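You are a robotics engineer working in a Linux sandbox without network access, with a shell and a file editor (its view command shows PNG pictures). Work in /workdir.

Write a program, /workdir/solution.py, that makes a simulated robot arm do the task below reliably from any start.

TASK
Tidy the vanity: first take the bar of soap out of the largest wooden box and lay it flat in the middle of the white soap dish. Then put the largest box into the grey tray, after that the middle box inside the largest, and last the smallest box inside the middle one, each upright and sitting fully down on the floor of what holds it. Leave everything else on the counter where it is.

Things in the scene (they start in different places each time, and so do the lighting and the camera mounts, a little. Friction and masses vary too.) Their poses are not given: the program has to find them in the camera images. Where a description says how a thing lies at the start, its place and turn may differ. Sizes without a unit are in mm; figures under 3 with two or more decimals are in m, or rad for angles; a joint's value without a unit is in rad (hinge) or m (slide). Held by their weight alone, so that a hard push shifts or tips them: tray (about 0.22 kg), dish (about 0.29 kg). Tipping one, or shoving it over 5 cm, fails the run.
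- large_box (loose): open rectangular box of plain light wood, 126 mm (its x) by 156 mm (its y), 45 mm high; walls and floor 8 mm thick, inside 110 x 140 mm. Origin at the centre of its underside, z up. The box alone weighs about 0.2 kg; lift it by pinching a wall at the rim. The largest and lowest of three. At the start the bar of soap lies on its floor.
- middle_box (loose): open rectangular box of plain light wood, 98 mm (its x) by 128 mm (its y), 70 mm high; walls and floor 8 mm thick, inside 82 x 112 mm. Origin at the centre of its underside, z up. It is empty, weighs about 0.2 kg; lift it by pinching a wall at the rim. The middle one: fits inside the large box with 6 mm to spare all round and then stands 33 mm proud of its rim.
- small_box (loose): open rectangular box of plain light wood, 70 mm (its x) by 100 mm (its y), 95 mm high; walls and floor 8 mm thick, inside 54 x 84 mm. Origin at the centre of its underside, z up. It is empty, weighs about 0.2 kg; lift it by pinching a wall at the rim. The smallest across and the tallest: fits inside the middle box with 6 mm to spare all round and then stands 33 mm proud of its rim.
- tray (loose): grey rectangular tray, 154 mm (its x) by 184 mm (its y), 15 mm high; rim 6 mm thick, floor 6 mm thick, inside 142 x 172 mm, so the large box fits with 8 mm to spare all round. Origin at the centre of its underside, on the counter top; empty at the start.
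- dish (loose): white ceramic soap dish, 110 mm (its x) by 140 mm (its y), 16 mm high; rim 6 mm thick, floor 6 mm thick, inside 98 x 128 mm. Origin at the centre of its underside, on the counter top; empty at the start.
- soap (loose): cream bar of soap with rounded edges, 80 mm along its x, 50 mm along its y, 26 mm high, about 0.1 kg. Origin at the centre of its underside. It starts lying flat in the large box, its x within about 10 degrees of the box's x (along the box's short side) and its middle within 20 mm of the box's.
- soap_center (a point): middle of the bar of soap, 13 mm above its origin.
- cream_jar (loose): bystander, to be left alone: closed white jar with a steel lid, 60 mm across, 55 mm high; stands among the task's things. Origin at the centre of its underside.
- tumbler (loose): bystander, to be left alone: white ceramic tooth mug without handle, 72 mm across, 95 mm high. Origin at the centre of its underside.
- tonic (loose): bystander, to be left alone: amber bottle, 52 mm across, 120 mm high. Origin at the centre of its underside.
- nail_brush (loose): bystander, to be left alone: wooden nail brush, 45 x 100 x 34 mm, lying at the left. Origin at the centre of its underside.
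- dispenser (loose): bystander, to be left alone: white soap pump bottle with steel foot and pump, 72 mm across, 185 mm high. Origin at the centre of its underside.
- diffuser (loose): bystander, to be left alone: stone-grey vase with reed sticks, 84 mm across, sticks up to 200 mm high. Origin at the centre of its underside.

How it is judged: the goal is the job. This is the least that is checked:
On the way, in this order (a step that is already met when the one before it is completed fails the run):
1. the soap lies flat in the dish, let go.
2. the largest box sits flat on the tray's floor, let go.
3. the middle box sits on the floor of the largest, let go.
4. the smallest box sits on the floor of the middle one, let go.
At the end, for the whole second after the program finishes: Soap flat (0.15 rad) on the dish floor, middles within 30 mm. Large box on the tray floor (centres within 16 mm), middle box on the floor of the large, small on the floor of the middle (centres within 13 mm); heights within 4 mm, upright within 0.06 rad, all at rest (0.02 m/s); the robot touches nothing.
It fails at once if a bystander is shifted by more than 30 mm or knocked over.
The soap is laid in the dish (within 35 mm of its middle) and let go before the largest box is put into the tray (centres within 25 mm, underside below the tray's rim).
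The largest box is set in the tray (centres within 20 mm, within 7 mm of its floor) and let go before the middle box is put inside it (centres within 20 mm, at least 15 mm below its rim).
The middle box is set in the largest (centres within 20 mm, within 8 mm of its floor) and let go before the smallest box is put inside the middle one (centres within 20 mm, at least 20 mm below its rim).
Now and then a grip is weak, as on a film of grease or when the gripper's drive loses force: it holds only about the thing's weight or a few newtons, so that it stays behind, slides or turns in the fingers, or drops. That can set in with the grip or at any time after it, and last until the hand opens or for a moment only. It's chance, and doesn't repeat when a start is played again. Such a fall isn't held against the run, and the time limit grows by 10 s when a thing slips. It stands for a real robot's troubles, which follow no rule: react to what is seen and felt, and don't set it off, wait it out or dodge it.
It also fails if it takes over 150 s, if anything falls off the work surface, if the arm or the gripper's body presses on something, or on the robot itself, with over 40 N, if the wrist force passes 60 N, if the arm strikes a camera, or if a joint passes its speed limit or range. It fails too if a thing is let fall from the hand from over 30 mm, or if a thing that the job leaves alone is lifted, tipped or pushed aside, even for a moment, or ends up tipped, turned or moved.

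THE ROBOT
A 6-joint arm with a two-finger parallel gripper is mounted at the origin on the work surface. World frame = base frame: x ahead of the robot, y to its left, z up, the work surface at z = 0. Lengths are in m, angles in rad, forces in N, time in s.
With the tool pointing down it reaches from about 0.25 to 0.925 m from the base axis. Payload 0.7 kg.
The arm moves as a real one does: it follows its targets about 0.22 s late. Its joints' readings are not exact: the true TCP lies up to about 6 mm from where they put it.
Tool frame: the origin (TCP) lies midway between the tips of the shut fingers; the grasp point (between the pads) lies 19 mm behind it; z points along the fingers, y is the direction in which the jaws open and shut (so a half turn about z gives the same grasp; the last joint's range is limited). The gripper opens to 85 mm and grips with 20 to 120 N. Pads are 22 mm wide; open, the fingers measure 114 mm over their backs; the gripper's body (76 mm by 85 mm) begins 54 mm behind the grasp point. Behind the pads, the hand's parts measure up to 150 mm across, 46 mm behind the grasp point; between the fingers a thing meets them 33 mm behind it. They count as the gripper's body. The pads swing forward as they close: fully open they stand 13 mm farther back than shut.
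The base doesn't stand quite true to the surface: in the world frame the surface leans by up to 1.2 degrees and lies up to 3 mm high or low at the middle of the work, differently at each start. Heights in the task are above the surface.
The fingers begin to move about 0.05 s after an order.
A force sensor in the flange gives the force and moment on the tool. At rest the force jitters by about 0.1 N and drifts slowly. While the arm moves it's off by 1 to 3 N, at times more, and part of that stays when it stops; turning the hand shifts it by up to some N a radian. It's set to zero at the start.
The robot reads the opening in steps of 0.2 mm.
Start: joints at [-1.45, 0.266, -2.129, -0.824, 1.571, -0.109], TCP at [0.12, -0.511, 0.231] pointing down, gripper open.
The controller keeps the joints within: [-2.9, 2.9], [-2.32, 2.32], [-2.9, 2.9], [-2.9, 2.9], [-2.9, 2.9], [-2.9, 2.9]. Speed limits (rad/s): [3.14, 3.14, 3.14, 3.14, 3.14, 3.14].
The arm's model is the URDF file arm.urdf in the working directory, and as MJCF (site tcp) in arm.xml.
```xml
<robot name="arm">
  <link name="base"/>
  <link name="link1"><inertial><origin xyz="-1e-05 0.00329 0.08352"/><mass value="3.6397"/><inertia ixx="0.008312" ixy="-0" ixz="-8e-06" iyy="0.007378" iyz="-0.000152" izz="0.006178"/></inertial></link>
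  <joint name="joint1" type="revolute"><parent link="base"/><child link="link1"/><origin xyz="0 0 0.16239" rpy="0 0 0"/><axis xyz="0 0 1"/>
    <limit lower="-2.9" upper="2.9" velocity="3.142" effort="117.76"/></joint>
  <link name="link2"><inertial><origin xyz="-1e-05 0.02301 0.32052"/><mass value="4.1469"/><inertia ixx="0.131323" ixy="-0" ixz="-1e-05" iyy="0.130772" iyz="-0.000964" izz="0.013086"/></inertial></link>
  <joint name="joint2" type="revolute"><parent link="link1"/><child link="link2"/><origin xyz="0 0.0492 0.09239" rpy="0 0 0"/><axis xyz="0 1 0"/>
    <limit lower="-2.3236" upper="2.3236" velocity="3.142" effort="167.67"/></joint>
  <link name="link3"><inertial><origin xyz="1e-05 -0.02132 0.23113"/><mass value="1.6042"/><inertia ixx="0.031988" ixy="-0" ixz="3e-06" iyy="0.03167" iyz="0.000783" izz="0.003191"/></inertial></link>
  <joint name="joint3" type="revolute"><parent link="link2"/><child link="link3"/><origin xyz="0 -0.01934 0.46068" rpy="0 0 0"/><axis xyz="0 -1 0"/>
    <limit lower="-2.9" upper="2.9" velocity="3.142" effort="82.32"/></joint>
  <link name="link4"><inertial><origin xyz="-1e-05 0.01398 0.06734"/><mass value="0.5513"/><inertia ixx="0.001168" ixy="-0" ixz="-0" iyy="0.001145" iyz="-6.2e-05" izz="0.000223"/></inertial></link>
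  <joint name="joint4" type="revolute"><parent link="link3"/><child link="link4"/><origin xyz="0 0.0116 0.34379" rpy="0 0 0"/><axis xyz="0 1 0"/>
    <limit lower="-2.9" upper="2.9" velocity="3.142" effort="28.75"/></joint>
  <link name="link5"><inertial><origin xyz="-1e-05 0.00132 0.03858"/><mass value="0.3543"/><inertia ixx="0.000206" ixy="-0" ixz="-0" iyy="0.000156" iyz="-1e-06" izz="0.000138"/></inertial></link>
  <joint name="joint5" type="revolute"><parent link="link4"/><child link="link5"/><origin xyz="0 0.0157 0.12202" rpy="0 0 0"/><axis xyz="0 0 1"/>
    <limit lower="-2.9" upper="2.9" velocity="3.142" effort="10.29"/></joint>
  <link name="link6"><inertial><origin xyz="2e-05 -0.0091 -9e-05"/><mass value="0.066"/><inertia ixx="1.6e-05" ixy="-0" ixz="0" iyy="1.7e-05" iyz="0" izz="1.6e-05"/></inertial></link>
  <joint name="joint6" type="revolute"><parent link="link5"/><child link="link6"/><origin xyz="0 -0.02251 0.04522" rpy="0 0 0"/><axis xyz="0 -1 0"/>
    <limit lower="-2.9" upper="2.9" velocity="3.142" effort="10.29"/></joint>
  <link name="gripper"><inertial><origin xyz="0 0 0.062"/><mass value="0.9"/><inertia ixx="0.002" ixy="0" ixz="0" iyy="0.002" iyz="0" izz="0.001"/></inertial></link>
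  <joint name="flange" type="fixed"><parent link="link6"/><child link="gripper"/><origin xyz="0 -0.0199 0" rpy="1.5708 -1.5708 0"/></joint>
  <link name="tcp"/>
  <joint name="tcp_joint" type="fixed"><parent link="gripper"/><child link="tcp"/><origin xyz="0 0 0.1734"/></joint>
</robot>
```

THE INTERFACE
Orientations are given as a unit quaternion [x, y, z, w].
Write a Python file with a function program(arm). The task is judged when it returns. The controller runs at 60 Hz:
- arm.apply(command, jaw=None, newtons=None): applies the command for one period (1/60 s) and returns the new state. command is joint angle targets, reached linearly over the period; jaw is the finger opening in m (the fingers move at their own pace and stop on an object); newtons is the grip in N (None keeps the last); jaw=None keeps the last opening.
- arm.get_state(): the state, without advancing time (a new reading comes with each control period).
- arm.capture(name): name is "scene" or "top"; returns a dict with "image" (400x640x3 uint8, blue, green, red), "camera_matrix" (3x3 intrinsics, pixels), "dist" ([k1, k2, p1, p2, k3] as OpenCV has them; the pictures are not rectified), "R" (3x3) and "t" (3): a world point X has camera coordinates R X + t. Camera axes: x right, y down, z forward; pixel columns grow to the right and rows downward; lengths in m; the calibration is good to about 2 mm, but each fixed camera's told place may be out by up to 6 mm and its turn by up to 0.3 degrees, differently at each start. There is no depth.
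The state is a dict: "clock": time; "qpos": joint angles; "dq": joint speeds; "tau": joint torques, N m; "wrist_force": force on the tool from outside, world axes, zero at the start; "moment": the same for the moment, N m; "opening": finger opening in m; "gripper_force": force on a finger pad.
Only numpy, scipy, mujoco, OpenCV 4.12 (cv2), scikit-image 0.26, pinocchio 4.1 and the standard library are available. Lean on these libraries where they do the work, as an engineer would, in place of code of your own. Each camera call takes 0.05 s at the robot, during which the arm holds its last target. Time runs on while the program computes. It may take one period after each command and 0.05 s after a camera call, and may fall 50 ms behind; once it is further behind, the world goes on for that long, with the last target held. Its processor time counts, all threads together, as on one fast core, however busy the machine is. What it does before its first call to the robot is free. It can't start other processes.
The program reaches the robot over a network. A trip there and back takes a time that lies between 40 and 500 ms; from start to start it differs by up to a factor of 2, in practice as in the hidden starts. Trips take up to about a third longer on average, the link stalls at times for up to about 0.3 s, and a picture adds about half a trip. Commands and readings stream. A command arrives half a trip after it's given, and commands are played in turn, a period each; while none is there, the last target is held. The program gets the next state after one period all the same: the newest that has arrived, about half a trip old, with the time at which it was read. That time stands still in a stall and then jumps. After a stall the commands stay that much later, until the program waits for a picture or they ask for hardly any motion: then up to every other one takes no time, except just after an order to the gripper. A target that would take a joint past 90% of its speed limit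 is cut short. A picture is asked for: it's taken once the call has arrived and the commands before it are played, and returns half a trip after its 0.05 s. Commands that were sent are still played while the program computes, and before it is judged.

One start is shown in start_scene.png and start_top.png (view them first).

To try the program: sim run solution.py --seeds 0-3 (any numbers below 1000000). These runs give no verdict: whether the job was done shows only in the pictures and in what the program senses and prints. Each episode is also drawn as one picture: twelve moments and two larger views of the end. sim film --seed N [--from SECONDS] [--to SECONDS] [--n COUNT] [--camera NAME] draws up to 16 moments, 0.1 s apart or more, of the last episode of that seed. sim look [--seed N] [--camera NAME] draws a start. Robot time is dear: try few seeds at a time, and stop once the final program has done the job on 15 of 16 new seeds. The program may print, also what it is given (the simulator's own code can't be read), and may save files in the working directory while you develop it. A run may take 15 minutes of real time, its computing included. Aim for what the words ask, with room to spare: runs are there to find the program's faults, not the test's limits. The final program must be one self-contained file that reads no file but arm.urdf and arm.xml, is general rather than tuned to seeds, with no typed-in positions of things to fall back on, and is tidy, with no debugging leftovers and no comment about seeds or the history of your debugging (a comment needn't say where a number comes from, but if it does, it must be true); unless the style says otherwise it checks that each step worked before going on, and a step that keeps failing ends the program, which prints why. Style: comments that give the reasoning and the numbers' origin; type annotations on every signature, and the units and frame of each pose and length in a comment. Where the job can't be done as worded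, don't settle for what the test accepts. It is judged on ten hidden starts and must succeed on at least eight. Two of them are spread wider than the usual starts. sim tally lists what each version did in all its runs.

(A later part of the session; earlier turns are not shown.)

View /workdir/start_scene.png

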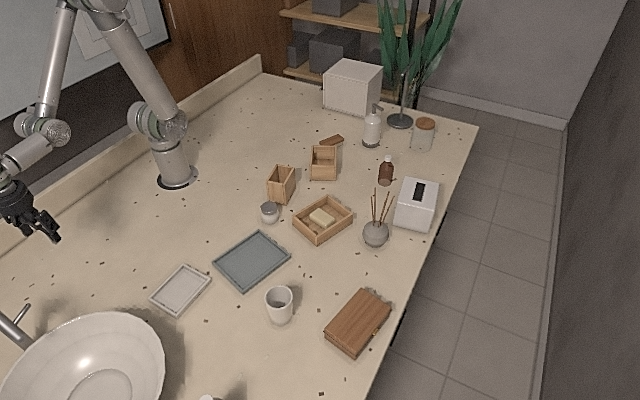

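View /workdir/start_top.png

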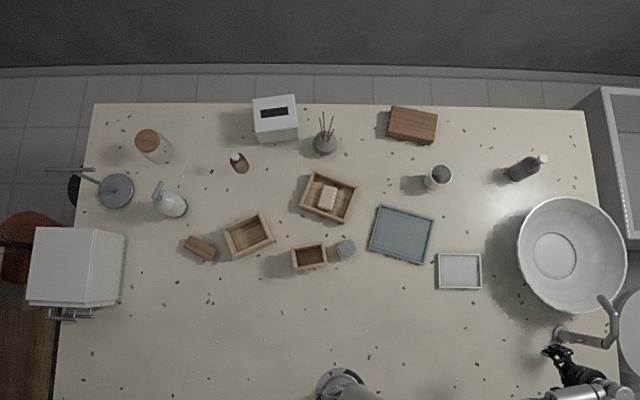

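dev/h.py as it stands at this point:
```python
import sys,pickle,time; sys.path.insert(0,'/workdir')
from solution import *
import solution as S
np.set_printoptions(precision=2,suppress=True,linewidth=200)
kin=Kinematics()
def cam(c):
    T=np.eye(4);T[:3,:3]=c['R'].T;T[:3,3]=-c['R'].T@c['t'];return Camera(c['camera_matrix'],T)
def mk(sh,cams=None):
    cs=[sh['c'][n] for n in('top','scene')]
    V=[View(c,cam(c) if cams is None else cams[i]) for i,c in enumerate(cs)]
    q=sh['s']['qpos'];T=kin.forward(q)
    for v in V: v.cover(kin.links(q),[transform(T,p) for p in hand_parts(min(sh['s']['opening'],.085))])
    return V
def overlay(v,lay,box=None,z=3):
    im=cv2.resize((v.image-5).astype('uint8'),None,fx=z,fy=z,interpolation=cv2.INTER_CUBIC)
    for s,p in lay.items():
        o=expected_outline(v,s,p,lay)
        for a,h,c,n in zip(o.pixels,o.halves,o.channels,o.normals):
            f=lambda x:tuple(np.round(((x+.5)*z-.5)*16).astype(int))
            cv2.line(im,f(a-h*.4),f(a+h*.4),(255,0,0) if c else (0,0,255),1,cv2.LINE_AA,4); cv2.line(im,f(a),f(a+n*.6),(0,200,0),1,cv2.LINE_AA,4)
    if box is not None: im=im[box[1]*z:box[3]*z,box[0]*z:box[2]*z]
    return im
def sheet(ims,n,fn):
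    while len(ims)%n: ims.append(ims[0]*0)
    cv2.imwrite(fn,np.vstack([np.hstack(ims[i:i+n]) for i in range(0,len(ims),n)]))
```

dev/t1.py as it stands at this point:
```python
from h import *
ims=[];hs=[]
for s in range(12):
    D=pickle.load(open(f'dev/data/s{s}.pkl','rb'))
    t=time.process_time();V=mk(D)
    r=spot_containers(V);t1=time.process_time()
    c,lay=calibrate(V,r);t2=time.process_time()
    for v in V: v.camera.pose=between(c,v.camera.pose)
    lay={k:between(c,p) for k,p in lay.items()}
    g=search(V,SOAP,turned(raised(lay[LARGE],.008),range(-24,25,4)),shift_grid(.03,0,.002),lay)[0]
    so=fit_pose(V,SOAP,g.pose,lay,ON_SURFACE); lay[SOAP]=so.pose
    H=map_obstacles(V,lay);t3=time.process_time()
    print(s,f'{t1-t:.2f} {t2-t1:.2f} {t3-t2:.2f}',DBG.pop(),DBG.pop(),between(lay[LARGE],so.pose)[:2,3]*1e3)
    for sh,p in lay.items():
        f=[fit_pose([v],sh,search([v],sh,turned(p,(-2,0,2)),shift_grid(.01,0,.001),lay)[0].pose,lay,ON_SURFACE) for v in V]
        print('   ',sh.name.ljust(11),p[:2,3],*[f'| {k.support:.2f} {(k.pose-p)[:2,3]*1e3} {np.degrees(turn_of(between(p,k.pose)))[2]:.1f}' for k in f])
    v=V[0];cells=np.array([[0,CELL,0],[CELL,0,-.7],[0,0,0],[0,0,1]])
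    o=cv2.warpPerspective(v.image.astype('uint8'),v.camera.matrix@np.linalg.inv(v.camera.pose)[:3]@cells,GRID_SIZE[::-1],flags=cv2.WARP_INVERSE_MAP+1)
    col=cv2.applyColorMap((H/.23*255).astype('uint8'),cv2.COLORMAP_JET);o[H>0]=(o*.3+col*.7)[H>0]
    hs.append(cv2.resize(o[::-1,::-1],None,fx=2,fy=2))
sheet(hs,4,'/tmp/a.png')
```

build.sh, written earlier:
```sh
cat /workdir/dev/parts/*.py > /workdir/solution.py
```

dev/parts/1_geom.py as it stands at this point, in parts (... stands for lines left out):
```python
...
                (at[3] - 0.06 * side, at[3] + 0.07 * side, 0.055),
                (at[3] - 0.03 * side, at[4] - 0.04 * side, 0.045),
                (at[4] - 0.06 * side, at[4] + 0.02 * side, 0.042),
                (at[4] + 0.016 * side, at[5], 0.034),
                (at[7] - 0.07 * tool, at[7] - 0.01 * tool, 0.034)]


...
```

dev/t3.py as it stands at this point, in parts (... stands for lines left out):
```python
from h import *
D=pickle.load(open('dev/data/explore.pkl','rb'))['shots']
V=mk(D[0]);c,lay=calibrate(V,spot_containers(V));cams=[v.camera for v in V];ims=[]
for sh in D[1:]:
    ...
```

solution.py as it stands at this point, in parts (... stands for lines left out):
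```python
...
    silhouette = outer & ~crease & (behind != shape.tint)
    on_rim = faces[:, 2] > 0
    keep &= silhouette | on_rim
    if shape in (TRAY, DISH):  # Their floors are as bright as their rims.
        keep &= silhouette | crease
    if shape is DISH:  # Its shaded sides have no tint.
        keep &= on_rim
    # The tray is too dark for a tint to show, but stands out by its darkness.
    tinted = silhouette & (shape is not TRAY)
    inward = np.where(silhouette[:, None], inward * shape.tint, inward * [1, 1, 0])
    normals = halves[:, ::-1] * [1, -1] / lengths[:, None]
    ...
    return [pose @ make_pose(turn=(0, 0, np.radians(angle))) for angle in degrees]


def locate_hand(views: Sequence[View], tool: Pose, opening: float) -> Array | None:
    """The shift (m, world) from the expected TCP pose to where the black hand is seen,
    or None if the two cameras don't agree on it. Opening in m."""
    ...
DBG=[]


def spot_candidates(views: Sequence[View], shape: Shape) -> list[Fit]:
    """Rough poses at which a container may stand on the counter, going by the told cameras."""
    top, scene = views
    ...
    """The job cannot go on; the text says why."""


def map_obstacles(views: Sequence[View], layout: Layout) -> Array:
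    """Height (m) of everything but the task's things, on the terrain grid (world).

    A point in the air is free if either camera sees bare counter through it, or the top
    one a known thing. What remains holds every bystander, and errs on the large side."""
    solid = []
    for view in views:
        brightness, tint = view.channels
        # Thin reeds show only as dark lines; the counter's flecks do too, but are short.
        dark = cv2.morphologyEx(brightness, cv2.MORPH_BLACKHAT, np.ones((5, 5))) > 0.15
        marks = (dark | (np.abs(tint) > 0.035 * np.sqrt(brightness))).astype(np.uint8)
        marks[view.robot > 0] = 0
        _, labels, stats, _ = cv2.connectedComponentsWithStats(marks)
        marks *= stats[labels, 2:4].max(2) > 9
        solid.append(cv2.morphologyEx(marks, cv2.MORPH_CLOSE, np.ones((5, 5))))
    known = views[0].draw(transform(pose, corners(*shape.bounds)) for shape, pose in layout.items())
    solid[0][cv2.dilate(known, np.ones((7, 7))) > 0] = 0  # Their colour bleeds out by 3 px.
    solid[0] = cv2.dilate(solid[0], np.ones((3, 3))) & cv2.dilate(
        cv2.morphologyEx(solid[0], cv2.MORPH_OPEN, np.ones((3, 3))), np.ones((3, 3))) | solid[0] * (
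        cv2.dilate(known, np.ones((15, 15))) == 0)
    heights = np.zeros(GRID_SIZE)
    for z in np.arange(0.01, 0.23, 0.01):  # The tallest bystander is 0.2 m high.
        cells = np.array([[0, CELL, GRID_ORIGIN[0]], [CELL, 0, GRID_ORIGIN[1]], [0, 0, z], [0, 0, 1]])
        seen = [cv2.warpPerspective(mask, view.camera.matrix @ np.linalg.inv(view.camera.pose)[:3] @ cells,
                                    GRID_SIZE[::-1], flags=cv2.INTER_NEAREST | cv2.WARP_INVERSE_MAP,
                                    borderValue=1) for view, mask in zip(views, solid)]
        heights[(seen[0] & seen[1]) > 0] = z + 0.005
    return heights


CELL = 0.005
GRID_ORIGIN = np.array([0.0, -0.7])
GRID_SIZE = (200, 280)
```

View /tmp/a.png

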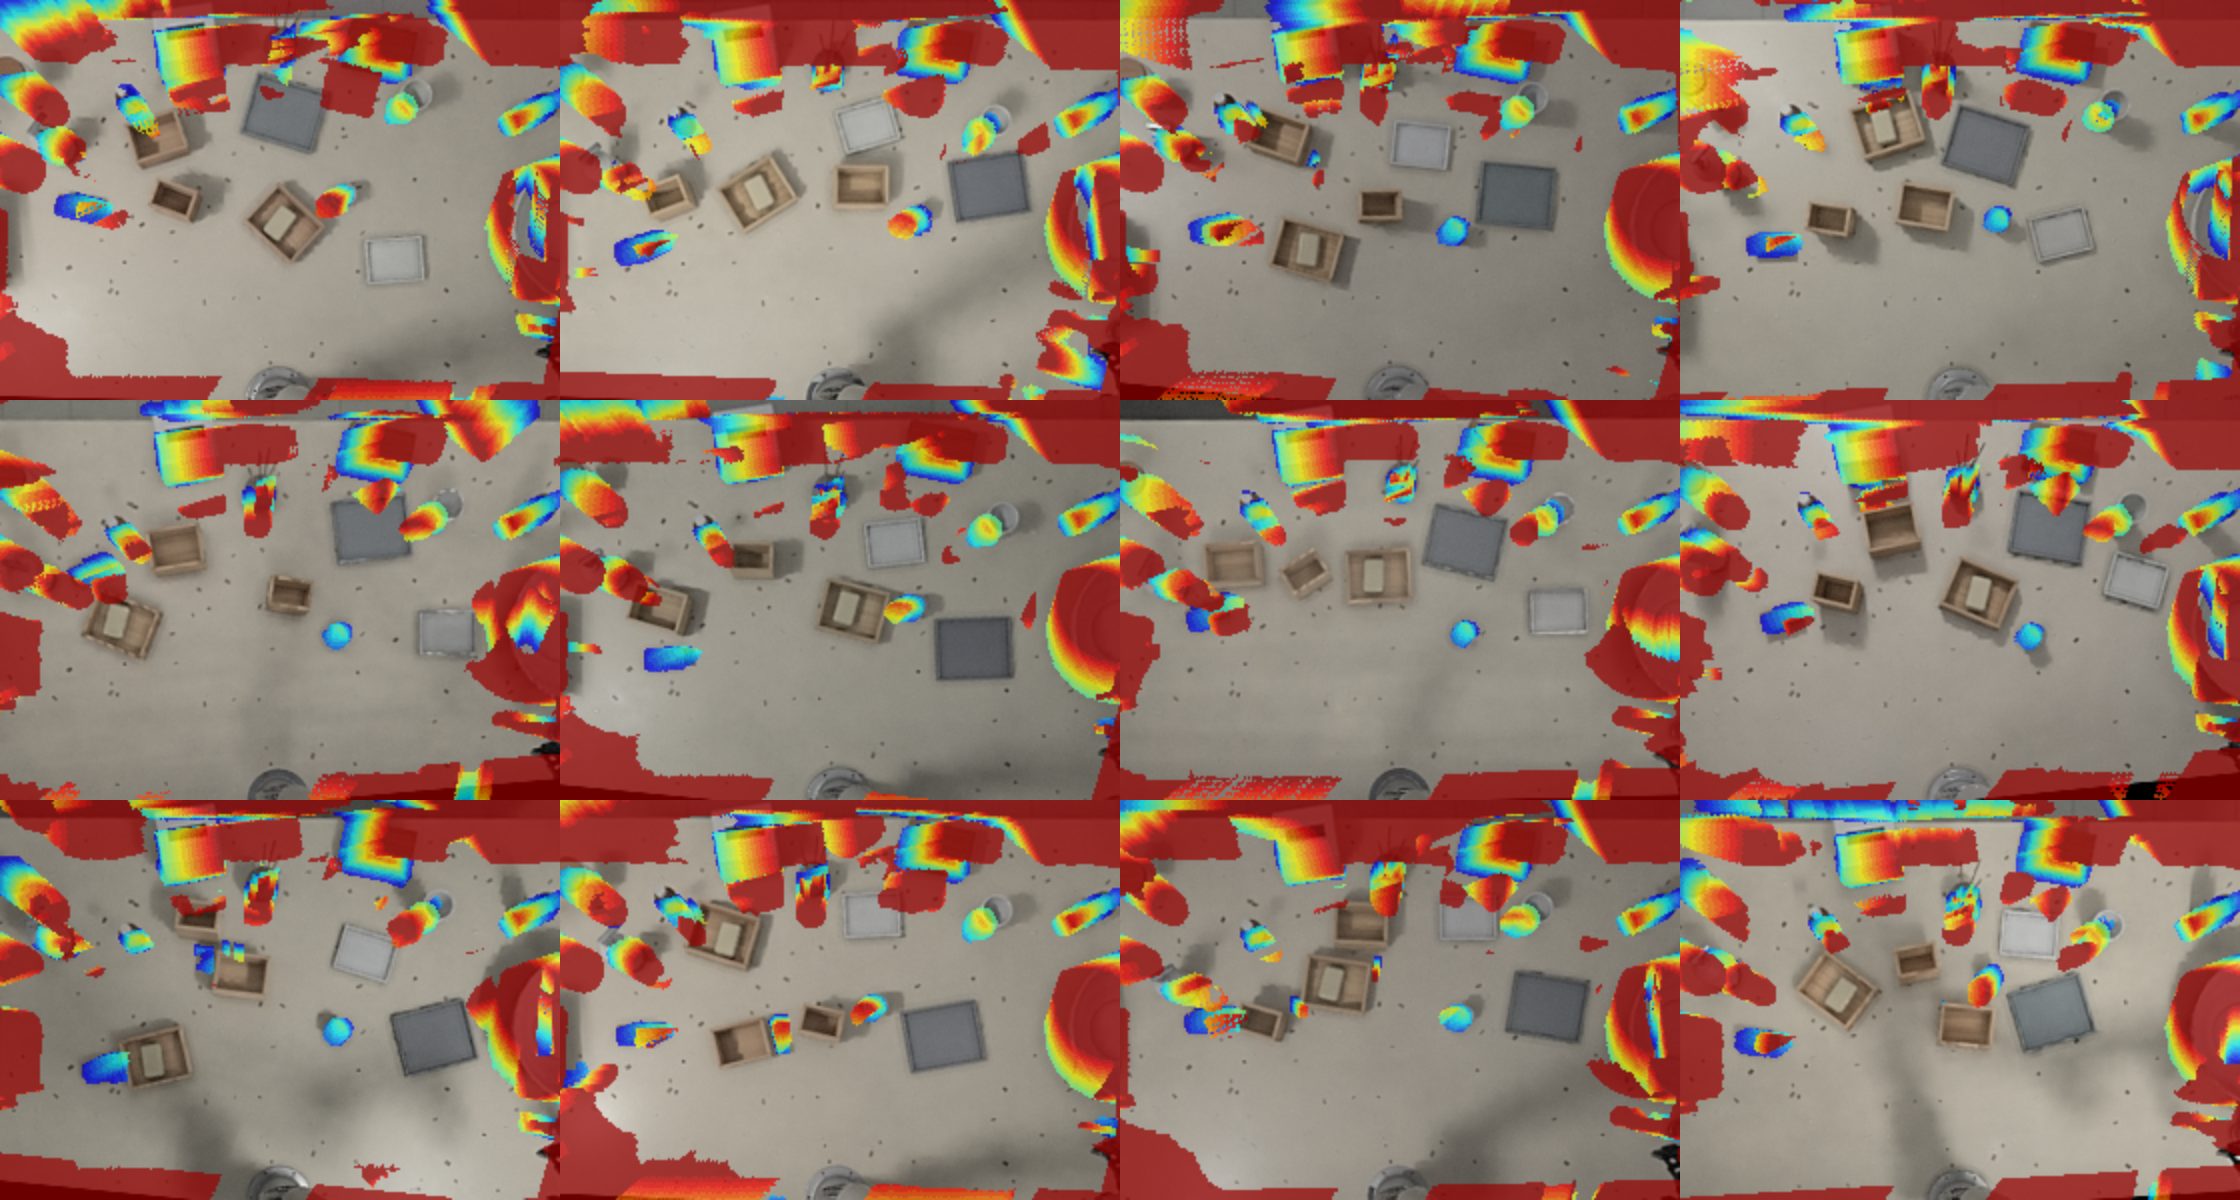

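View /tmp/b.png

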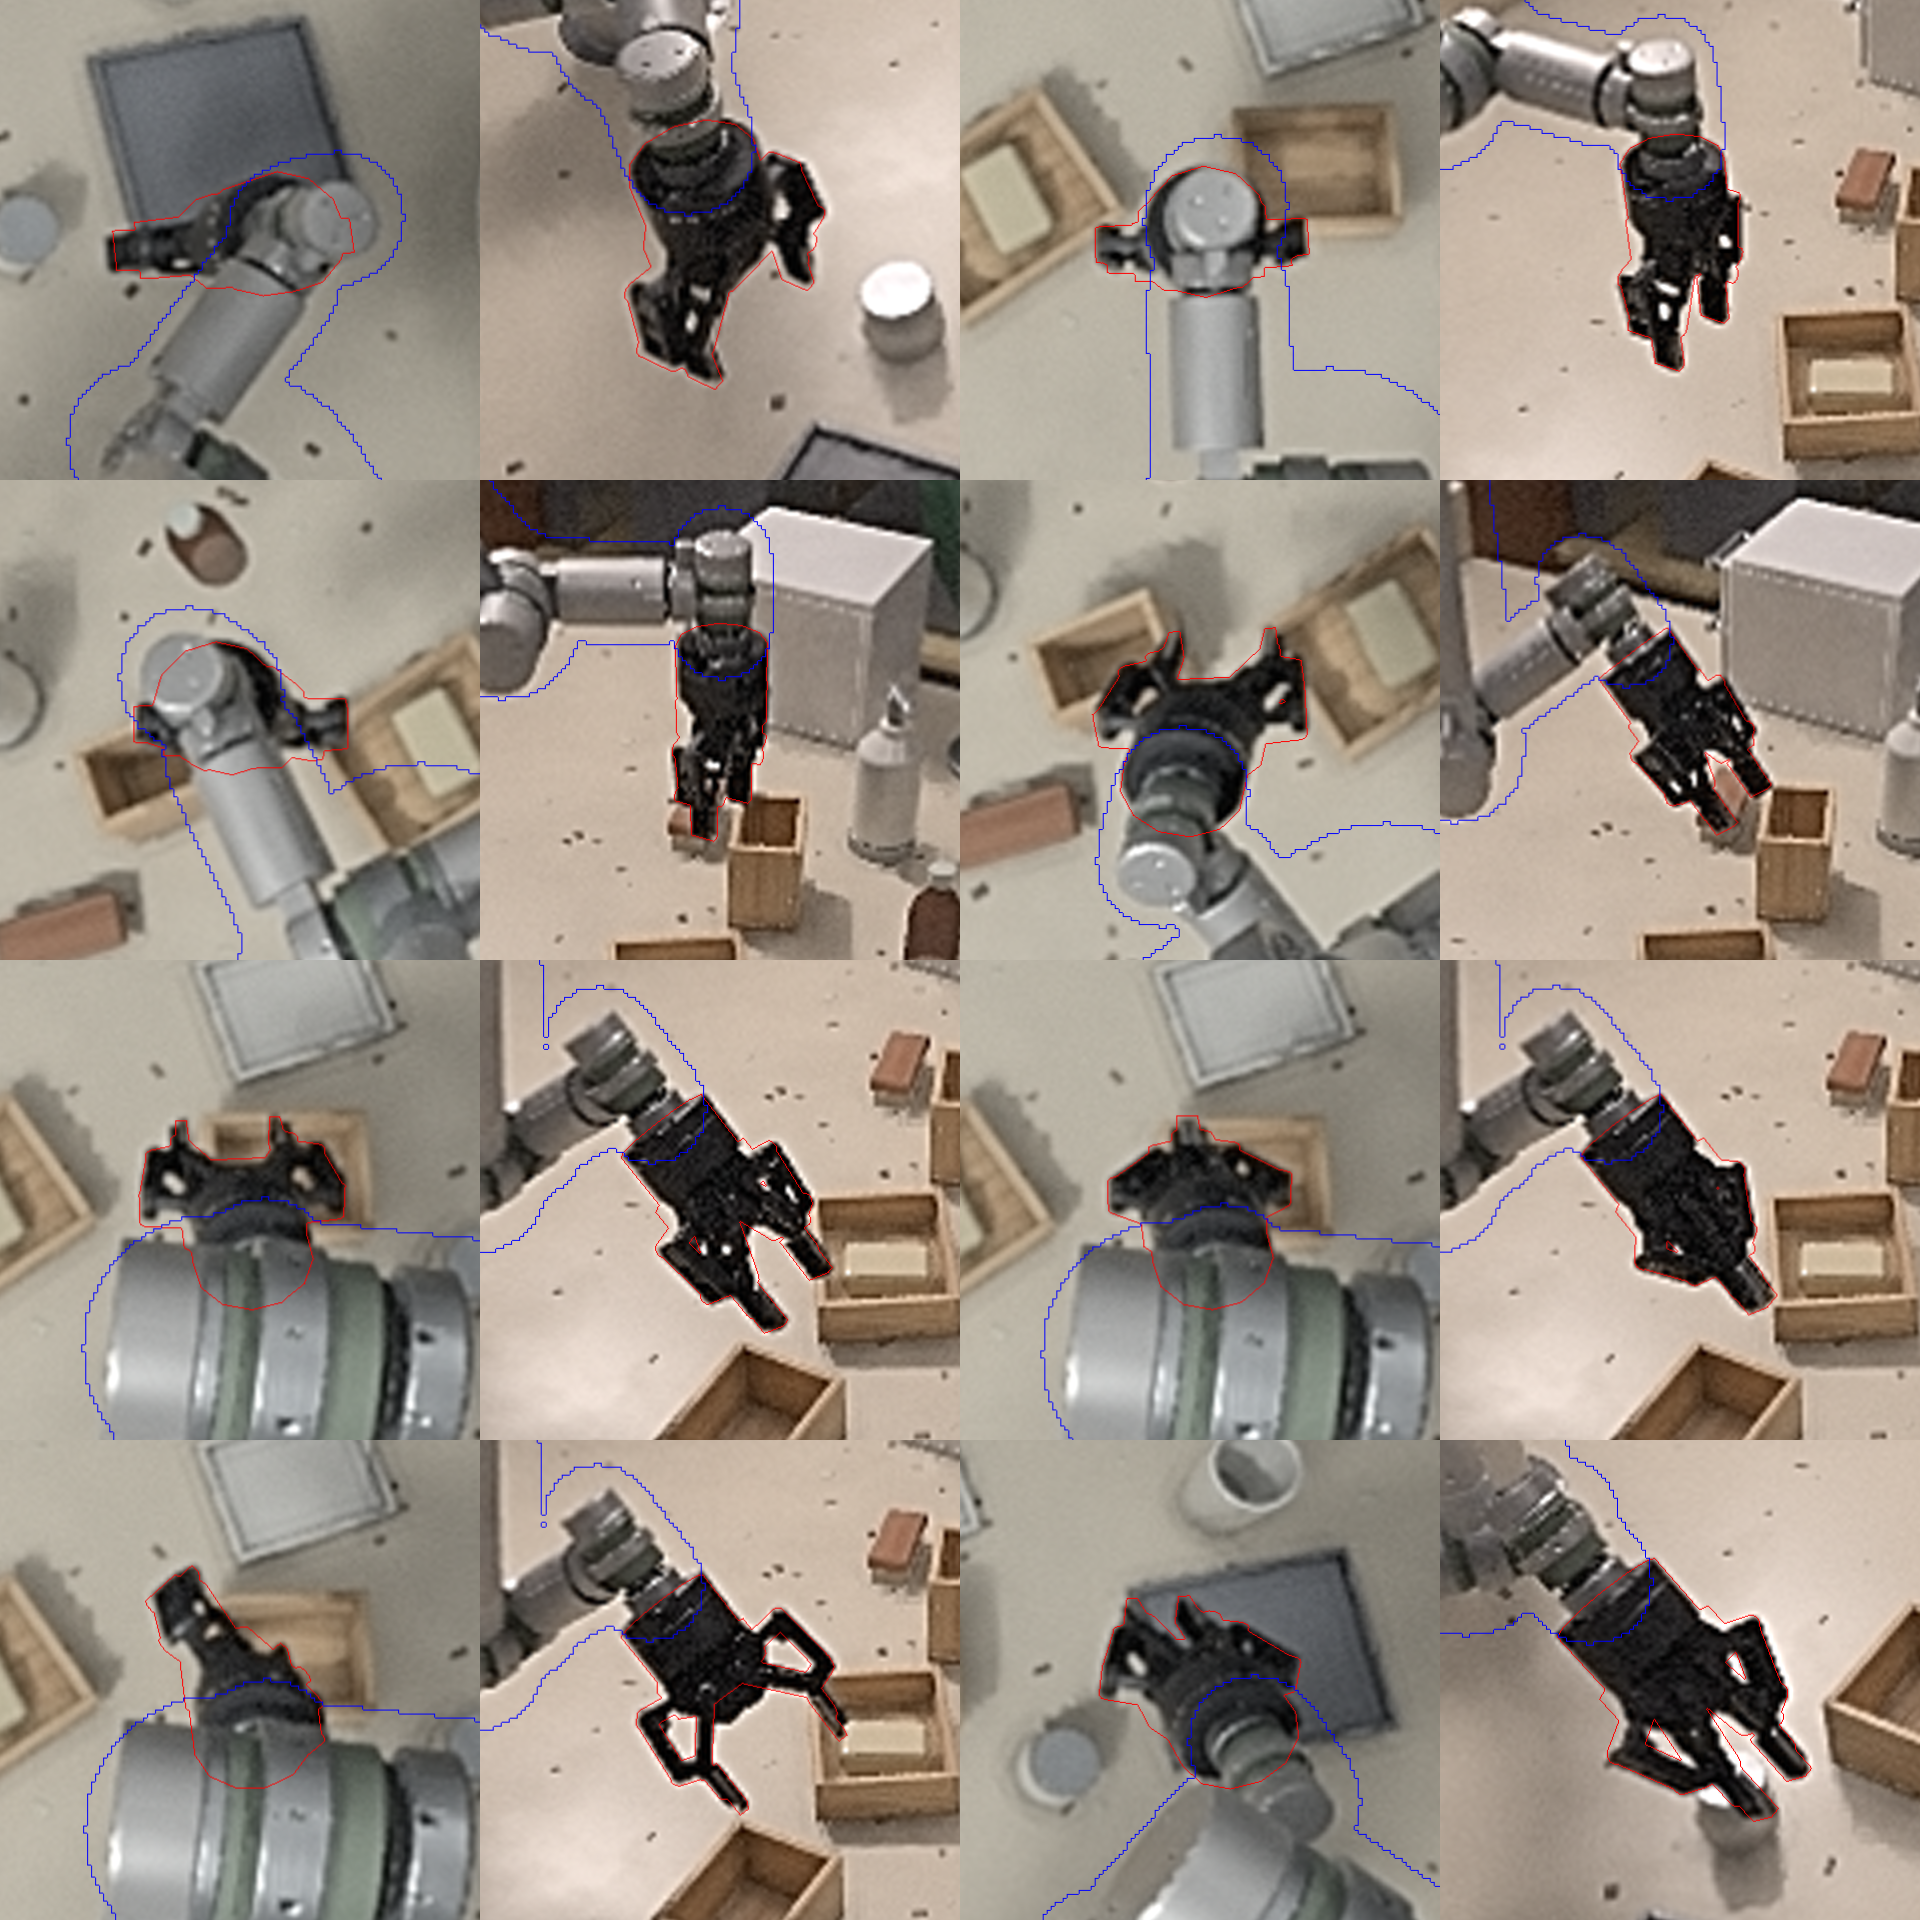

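```bash
cd /workdir; python - <<'E'
p='dev/parts/2_vision.py';s=open(p).read()
a=s.index("    if shape in (TRAY, DISH):  # Their");b=s.index("    tinted = silhouette")
s=s[:a]+'''    if shape is DISH:  # Its floor is as bright as its rim, and its shaded sides have no tint.
        keep &= on_rim & (silhouette | crease)
    if shape is TRAY:  # It is too dark to show a tint or a rim, but stands out by its darkness.
        keep &= silhouette
'''+s[b:]
a=s.index("def locate_hand");b=s.index("def spot_candidates")
s=s[:a]+'''def locate_hand(views: Sequence[View], tool: Pose, opening: float) -> Fit:
    """Where the black hand is seen, given where its TCP is expected (world) and its
    opening (m). The support is the poorer view's correlation with the drawn outline."""
    def slopes(picture: Array) -> Array:
        return np.dstack([cv2.Sobel(picture, cv2.CV_32F, *order) for order in ((1, 0), (0, 1))])

    parts = [transform(tool, part) for part in hand_parts(opening)]
    reach = 12  # px; covers the search below, which covers the cameras' and the arm's errors
    maps = []
    for view in views:
        drawn = cv2.resize(view.draw(parts, 4), view.size[::-1], interpolation=cv2.INTER_AREA)
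        model = -slopes(cv2.GaussianBlur(drawn.astype(np.float32) / 255, (0, 0), 0.6))
        model[view.arm > 0] = 0
        # Dividing by the brightest neighbour makes the outline count alike on any ground.
        seen = slopes(view.grey) / (cv2.dilate(view.grey, np.ones((7, 7))) + 20)[..., None]
        seen = np.pad(seen, ((reach, reach), (reach, reach), (0, 0)))
        u, v, width, height = cv2.boundingRect(cv2.dilate(drawn, np.ones((5, 5))))
        model = model[v:v + height, u:u + width]
        maps.append(cv2.matchTemplate(seen[v:v + height + 2 * reach, u:u + width + 2 * reach],
                                      model, cv2.TM_CCORR) / ((model ** 2).sum() + 1))
    spot = transform(tool, np.array([0, 0, -0.07]))  # the middle of the fingers' linkage
    shift = np.zeros(3)
    for shifts in (shift_grid(0.014, 0.014, 0.002), shift_grid(0.002, 0.002, 0.00025)):
        scores = np.array([ndimage.map_coordinates(
            scores, (view.camera.project(spot + shift + shifts) - view.camera.project(spot)).T[::-1]
            + reach) for view, scores in zip(views, maps)])
        best = scores.sum(0).argmax()
        shift = shift + shifts[best]
    DBG.append(scores[:, best])
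    return Fit(shifted(tool, shift), float(scores[:, best].min()))
DBG=[]


'''+s[b:]
a=s.index("def map_obstacles");b=s.index("CELL = 0.005")
s=s[:a]+'''def map_obstacles(views: Sequence[View], layout: Layout) -> Array:
    """Height (m) of everything but the task's things, on the terrain grid (world).

    A point in the air is taken if both cameras see something of like tint there that isn't
    bare counter, and there is something beneath it. That errs on the large side."""
    warm, cool = 1, 2  # bit flags
    masks = []
    for view in views:
        brightness, tint = view.channels
        # Thin reeds show only as dark lines; the counter's flecks do too, but are short.
        dark = cv2.morphologyEx(brightness, cv2.MORPH_BLACKHAT, np.ones((5, 5))) > 0.15
        _, labels, stats, _ = cv2.connectedComponentsWithStats(dark.astype(np.uint8))
        dark &= stats[labels, 2:4].max(2) > 9
        mask = np.zeros(view.size, np.uint8)
        for flag, sign in ((warm, 1), (cool, -1)):
            patches = (sign * tint > 0.035 * np.sqrt(brightness)).astype(np.uint8)
            patches = cv2.morphologyEx(patches, cv2.MORPH_OPEN, np.ones((4, 4))) | dark
            mask += flag * cv2.morphologyEx(patches, cv2.MORPH_CLOSE, np.ones((7, 7)))
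        masks.append(mask * (view.robot == 0))
    known = views[0].draw(transform(pose, corners(*shape.bounds)) for shape, pose in layout.items())
    masks[0][cv2.dilate(known, np.ones((9, 9))) > 0] = 0  # Their colour bleeds out by 4 px.
    heights, beneath = np.zeros(GRID_SIZE), np.ones(GRID_SIZE, bool)
    for level in range(1, 22):  # Levels 10 mm apart, to above the tallest bystander's 200 mm.
        z = 0.01 * level
        cells = np.array([[0, CELL, GRID_ORIGIN[0]], [CELL, 0, GRID_ORIGIN[1]], [0, 0, z], [0, 0, 1]])
        top, scene = (cv2.warpPerspective(
            mask, view.camera.matrix @ np.linalg.inv(view.camera.pose)[:3] @ cells,
            GRID_SIZE[::-1], flags=cv2.INTER_NEAREST | cv2.WARP_INVERSE_MAP)
            for view, mask in zip(views, masks))
        heights[((top & scene) > 0) & beneath] = z + 0.005
        # Things may widen by a cell a level, as reeds do, and a gap of 20 mm is bridged.
        if level >= 2:
            beneath = ndimage.binary_dilation(heights > z - 0.02)
    return heights


'''+s[b:]
open(p,'w').write(s)
p='dev/parts/1_geom.py';s=open(p).read()
s=s.replace("(at[4] + 0.016 * side, at[5], 0.034)","(at[4] + 0.016 * side, at[5], 0.028)").replace("(at[7] - 0.07 * tool, at[7] - 0.01 * tool, 0.034)","(at[7] - 0.055 * tool, at[7] - 0.02 * tool, 0.027)")
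open(p,'w').write(s)
E
cat > dev/fithand.py <<'E'
from h import *
from scipy.optimize import minimize
D=pickle.load(open('dev/data/explore.pkl','rb'))['shots']
V=mk(D[0]);c,lay=calibrate(V,spot_containers(V));cams=[v.camera for v in V]
P=dict(dr=6,dw=22,cr=6,cw=18,sr=6,sw=39,fr=6,fw=27,pt=7.5,pw=22,br=37.5,bz=-125,px=30,py=25,pz=-95,qx=18,qy=40,qz=-100,gr=5,gw=15,gz=-20)
def parts(opening):
    p={k:v/1e3 for k,v in P.items()}
    ring = np.array([[np.cos(a), np.sin(a)] for a in np.arange(12) * np.pi / 6])
    def link(pivots, radius, width):
        outline = np.concatenate([pivot + radius * ring for pivot in pivots])
        return np.concatenate([np.insert(outline, 0, x, axis=1) for x in (-width / 2, width / 2)])
    swing = finger_swing(opening)
    tip = np.array([opening / 2, -tip_setback(opening)])
    inner_root, outer_root = np.array([0.0132, -0.1017]), np.array([0.0306, -0.1077])
    knuckle = outer_root + 0.0318 * np.array([np.cos(swing - 0.13), np.sin(swing - 0.13)])
    inner_end, outer_end = tip + [0.0077, -0.0445], tip + [0.0257, -0.051]
    finger = [link([outer_root, knuckle], p['dr'],p['dw']),link([knuckle, outer_end], p['cr'],p['cw']),link([inner_root, inner_end], p['sr'],p['sw']),link([inner_end, outer_end], p['fr'],p['fw']),
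              corners((-p['pw']/2, tip[0], tip[1] - 0.0375), (p['pw']/2, tip[0] + p['pt'], tip[1])),link([inner_end, tip + [0.0075, p['gz']]], p['gr'],p['gw'])]
    barrel = np.concatenate([np.insert(p['br'] * ring, 2, z, axis=1) for z in (-0.170, p['bz'])])
    palm = np.concatenate([corners((-p['px'], -p['py'], -0.125), (p['px'], p['py'], p['pz'])),corners((-p['qx'], -p['qy'], -0.125), (p['qx'], p['qy'], p['qz']))])
    return [barrel, palm] + finger + [part * [1, -1, 1] for part in finger]
S.hand_parts=parts
obs=[[mk(sh,cams),kin.forward(sh['s']['qpos']),min(sh['s']['opening'],.085)] for sh in D[1:]]
sl=lambda pic:np.dstack([cv2.Sobel(pic, cv2.CV_32F, *o) for o in ((1, 0), (0, 1))])
for rnd in range(3):
    crops=[]
    for V,T,op in obs:
        f=locate_hand(V,T,op);print((f.pose-T)[:3,3]*1e3,DBG.pop())
        for v in V:
            u,w=v.camera.project(transform(f.pose,np.array([0,0,-.08]))).astype(int)-50
            cv=View.__new__(View);K=v.camera.matrix.copy();K[:2,2]-=(u,w);cv.camera=Camera(K,v.camera.pose);cv.size=(100,100)
            seen=(sl(v.grey)/(cv2.dilate(v.grey,np.ones((7,7)))+20)[...,None])[w:w+100,u:u+100]
            crops.append((cv,f.pose,op,seen,v.arm[w:w+100,u:u+100]>0))
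    def cost():
        t=0;cache={}
        for cv,T,op,seen,arm in crops:
            if op not in cache:cache[op]=parts(op)
            d=cv2.resize(cv.draw([transform(T,p) for p in cache[op]],4),(100,100),interpolation=cv2.INTER_AREA)
            m=-sl(cv2.GaussianBlur(d.astype('f')/255,(0,0),.6));m[arm]=0
            t+=(m*seen).sum()/np.sqrt((m*m).sum())
        return t
    if rnd==2:break
    best=cost()
    for st in(2,1,.5):
        for k in P:
            for d in(st,-st):
                while 1:
                    P[k]+=d;c=cost()
                    if c>best+.02:best=c
                    else:P[k]-=d;break
    print(best,P)
E
sh dev/build.sh; OMP_NUM_THREADS=1 python dev/t1.py | grep -E "tray"; python dev/fithand.py
```

View /tmp/a.png

```text
    tray        [ 0.71 -0.02] | 0.65 [-1.83  0.65] -0.4 | 0.59 [1.31 4.8 ] -0.3
    tray        [ 0.53 -0.37] | 0.76 [-0.08 -0.21] 0.0 | 0.67 [-0.24 -0.02] 0.3
    tray        [ 0.51 -0.3 ] | 0.83 [-1.08 -1.57] -0.1 | 0.70 [1.38 7.06] -0.1
    tray        [ 0.63 -0.07] | 0.82 [-1.08  0.48] 0.1 | 0.80 [2.33 4.81] -0.1
    tray        [ 0.67 -0.23] | 0.50 [-6.12  1.03] -1.7 | 0.85 [ 5.24 -6.16] 0.5
    tray        [ 0.38 -0.33] | 0.69 [0.08 0.97] -0.0 | 0.56 [-0.43  0.15] 0.2
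    tray        [ 0.64 -0.16] | 0.72 [-0.46  2.76] -0.1 | 0.83 [ 0.3  -0.52] 0.0
    tray        [ 0.68 -0.22] | 0.63 [-3.98  2.59] 0.4 | 0.91 [0.56 0.38] -0.0
    tray        [ 0.41 -0.38] | 0.70 [0.01 0.17] 0.1 | 0.65 [-5.79 -1.38] -0.3
    tray        [ 0.41 -0.26] | 0.69 [-1.43 -3.39] 0.2 | 0.65 [-0.68  5.71] -0.2
    tray        [ 0.48 -0.37] | 0.80 [1.07 0.33] -0.9 | 0.54 [-4.87  1.42] -0.4
    tray        [ 0.47 -0.23] | 0.80 [0.07 0.48] -0.3 | 0.72 [-3.99 -1.6 ] -0.2
[-2.25  4.5   0.  ] [0.33 0.55]
[-2.25  3.   -0.5 ] [0.4  0.62]
[-1.75  2.5  -0.75] [0.4  0.55]
[-3.5   3.75 -2.5 ] [0.41 0.56]
[-5.    4.5  -2.75] [0.45 0.58]
[-2.    4.   -3.25] [0.48 0.59]
[-4.    6.   -6.75] [0.37 0.61]
[-3.25  4.75 -4.  ] [0.41 0.57]
556.2936 {'dr': 2.0, 'dw': 8.5, 'cr': 5.5, 'cw': 22.0, 'sr': 2.0, 'sw': 33.0, 'fr': 2.5, 'fw': 13.5, 'pt': 6.5, 'pw': 17.0, 'br': 37.0, 'bz': -127.0, 'px': 20.0, 'py': 18.5, 'pz': -86.0, 'qx': 4.0, 'qy': 40.0, 'qz': -95.0, 'gr': 5.0, 'gw': 15.0, 'gz': -10.5}
[-1.75  4.75 -2.5 ] [0.51 0.68]
[-2.    3.25 -2.25] [0.63 0.78]
[-1.25  2.5  -1.25] [0.54 0.69]
[-1.75  3.5  -3.5 ] [0.6 0.7]
[-2.5  4.  -3.5] [0.56 0.73]
[-2.   4.  -3.5] [0.6  0.74]
[-2.75  4.   -4.5 ] [0.6  0.65]
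[-2.75  4.5  -4.25] [0.55 0.7 ]
589.40063 {'dr': 3.5, 'dw': 7.0, 'cr': 5.0, 'cw': 23.0, 'sr': 4.0, 'sw': 28.5, 'fr': 5.5, 'fw': 11.5, 'pt': 4.5, 'pw': 17.5, 'br': 37.0, 'bz': -128.0, 'px': 17.0, 'py': 24.5, 'pz': -83.5, 'qx': 4.0, 'qy': 39.5, 'qz': -99.0, 'gr': 5.0, 'gw': 13.0, 'gz': -10.5}
[-2.    5.   -3.25] [0.49 0.69]
[-2.    3.25 -2.5 ] [0.64 0.8 ]
[-1.25  2.5  -1.5 ] [0.56 0.7 ]
[-1.5   3.25 -3.25] [0.61 0.7 ]
[-2.    3.75 -3.5 ] [0.59 0.75]
[-2.25  4.   -3.5 ] [0.62 0.77]
[-2.25  4.   -4.75] [0.62 0.72]
[-2.5   4.5  -4.25] [0.56 0.72]
```

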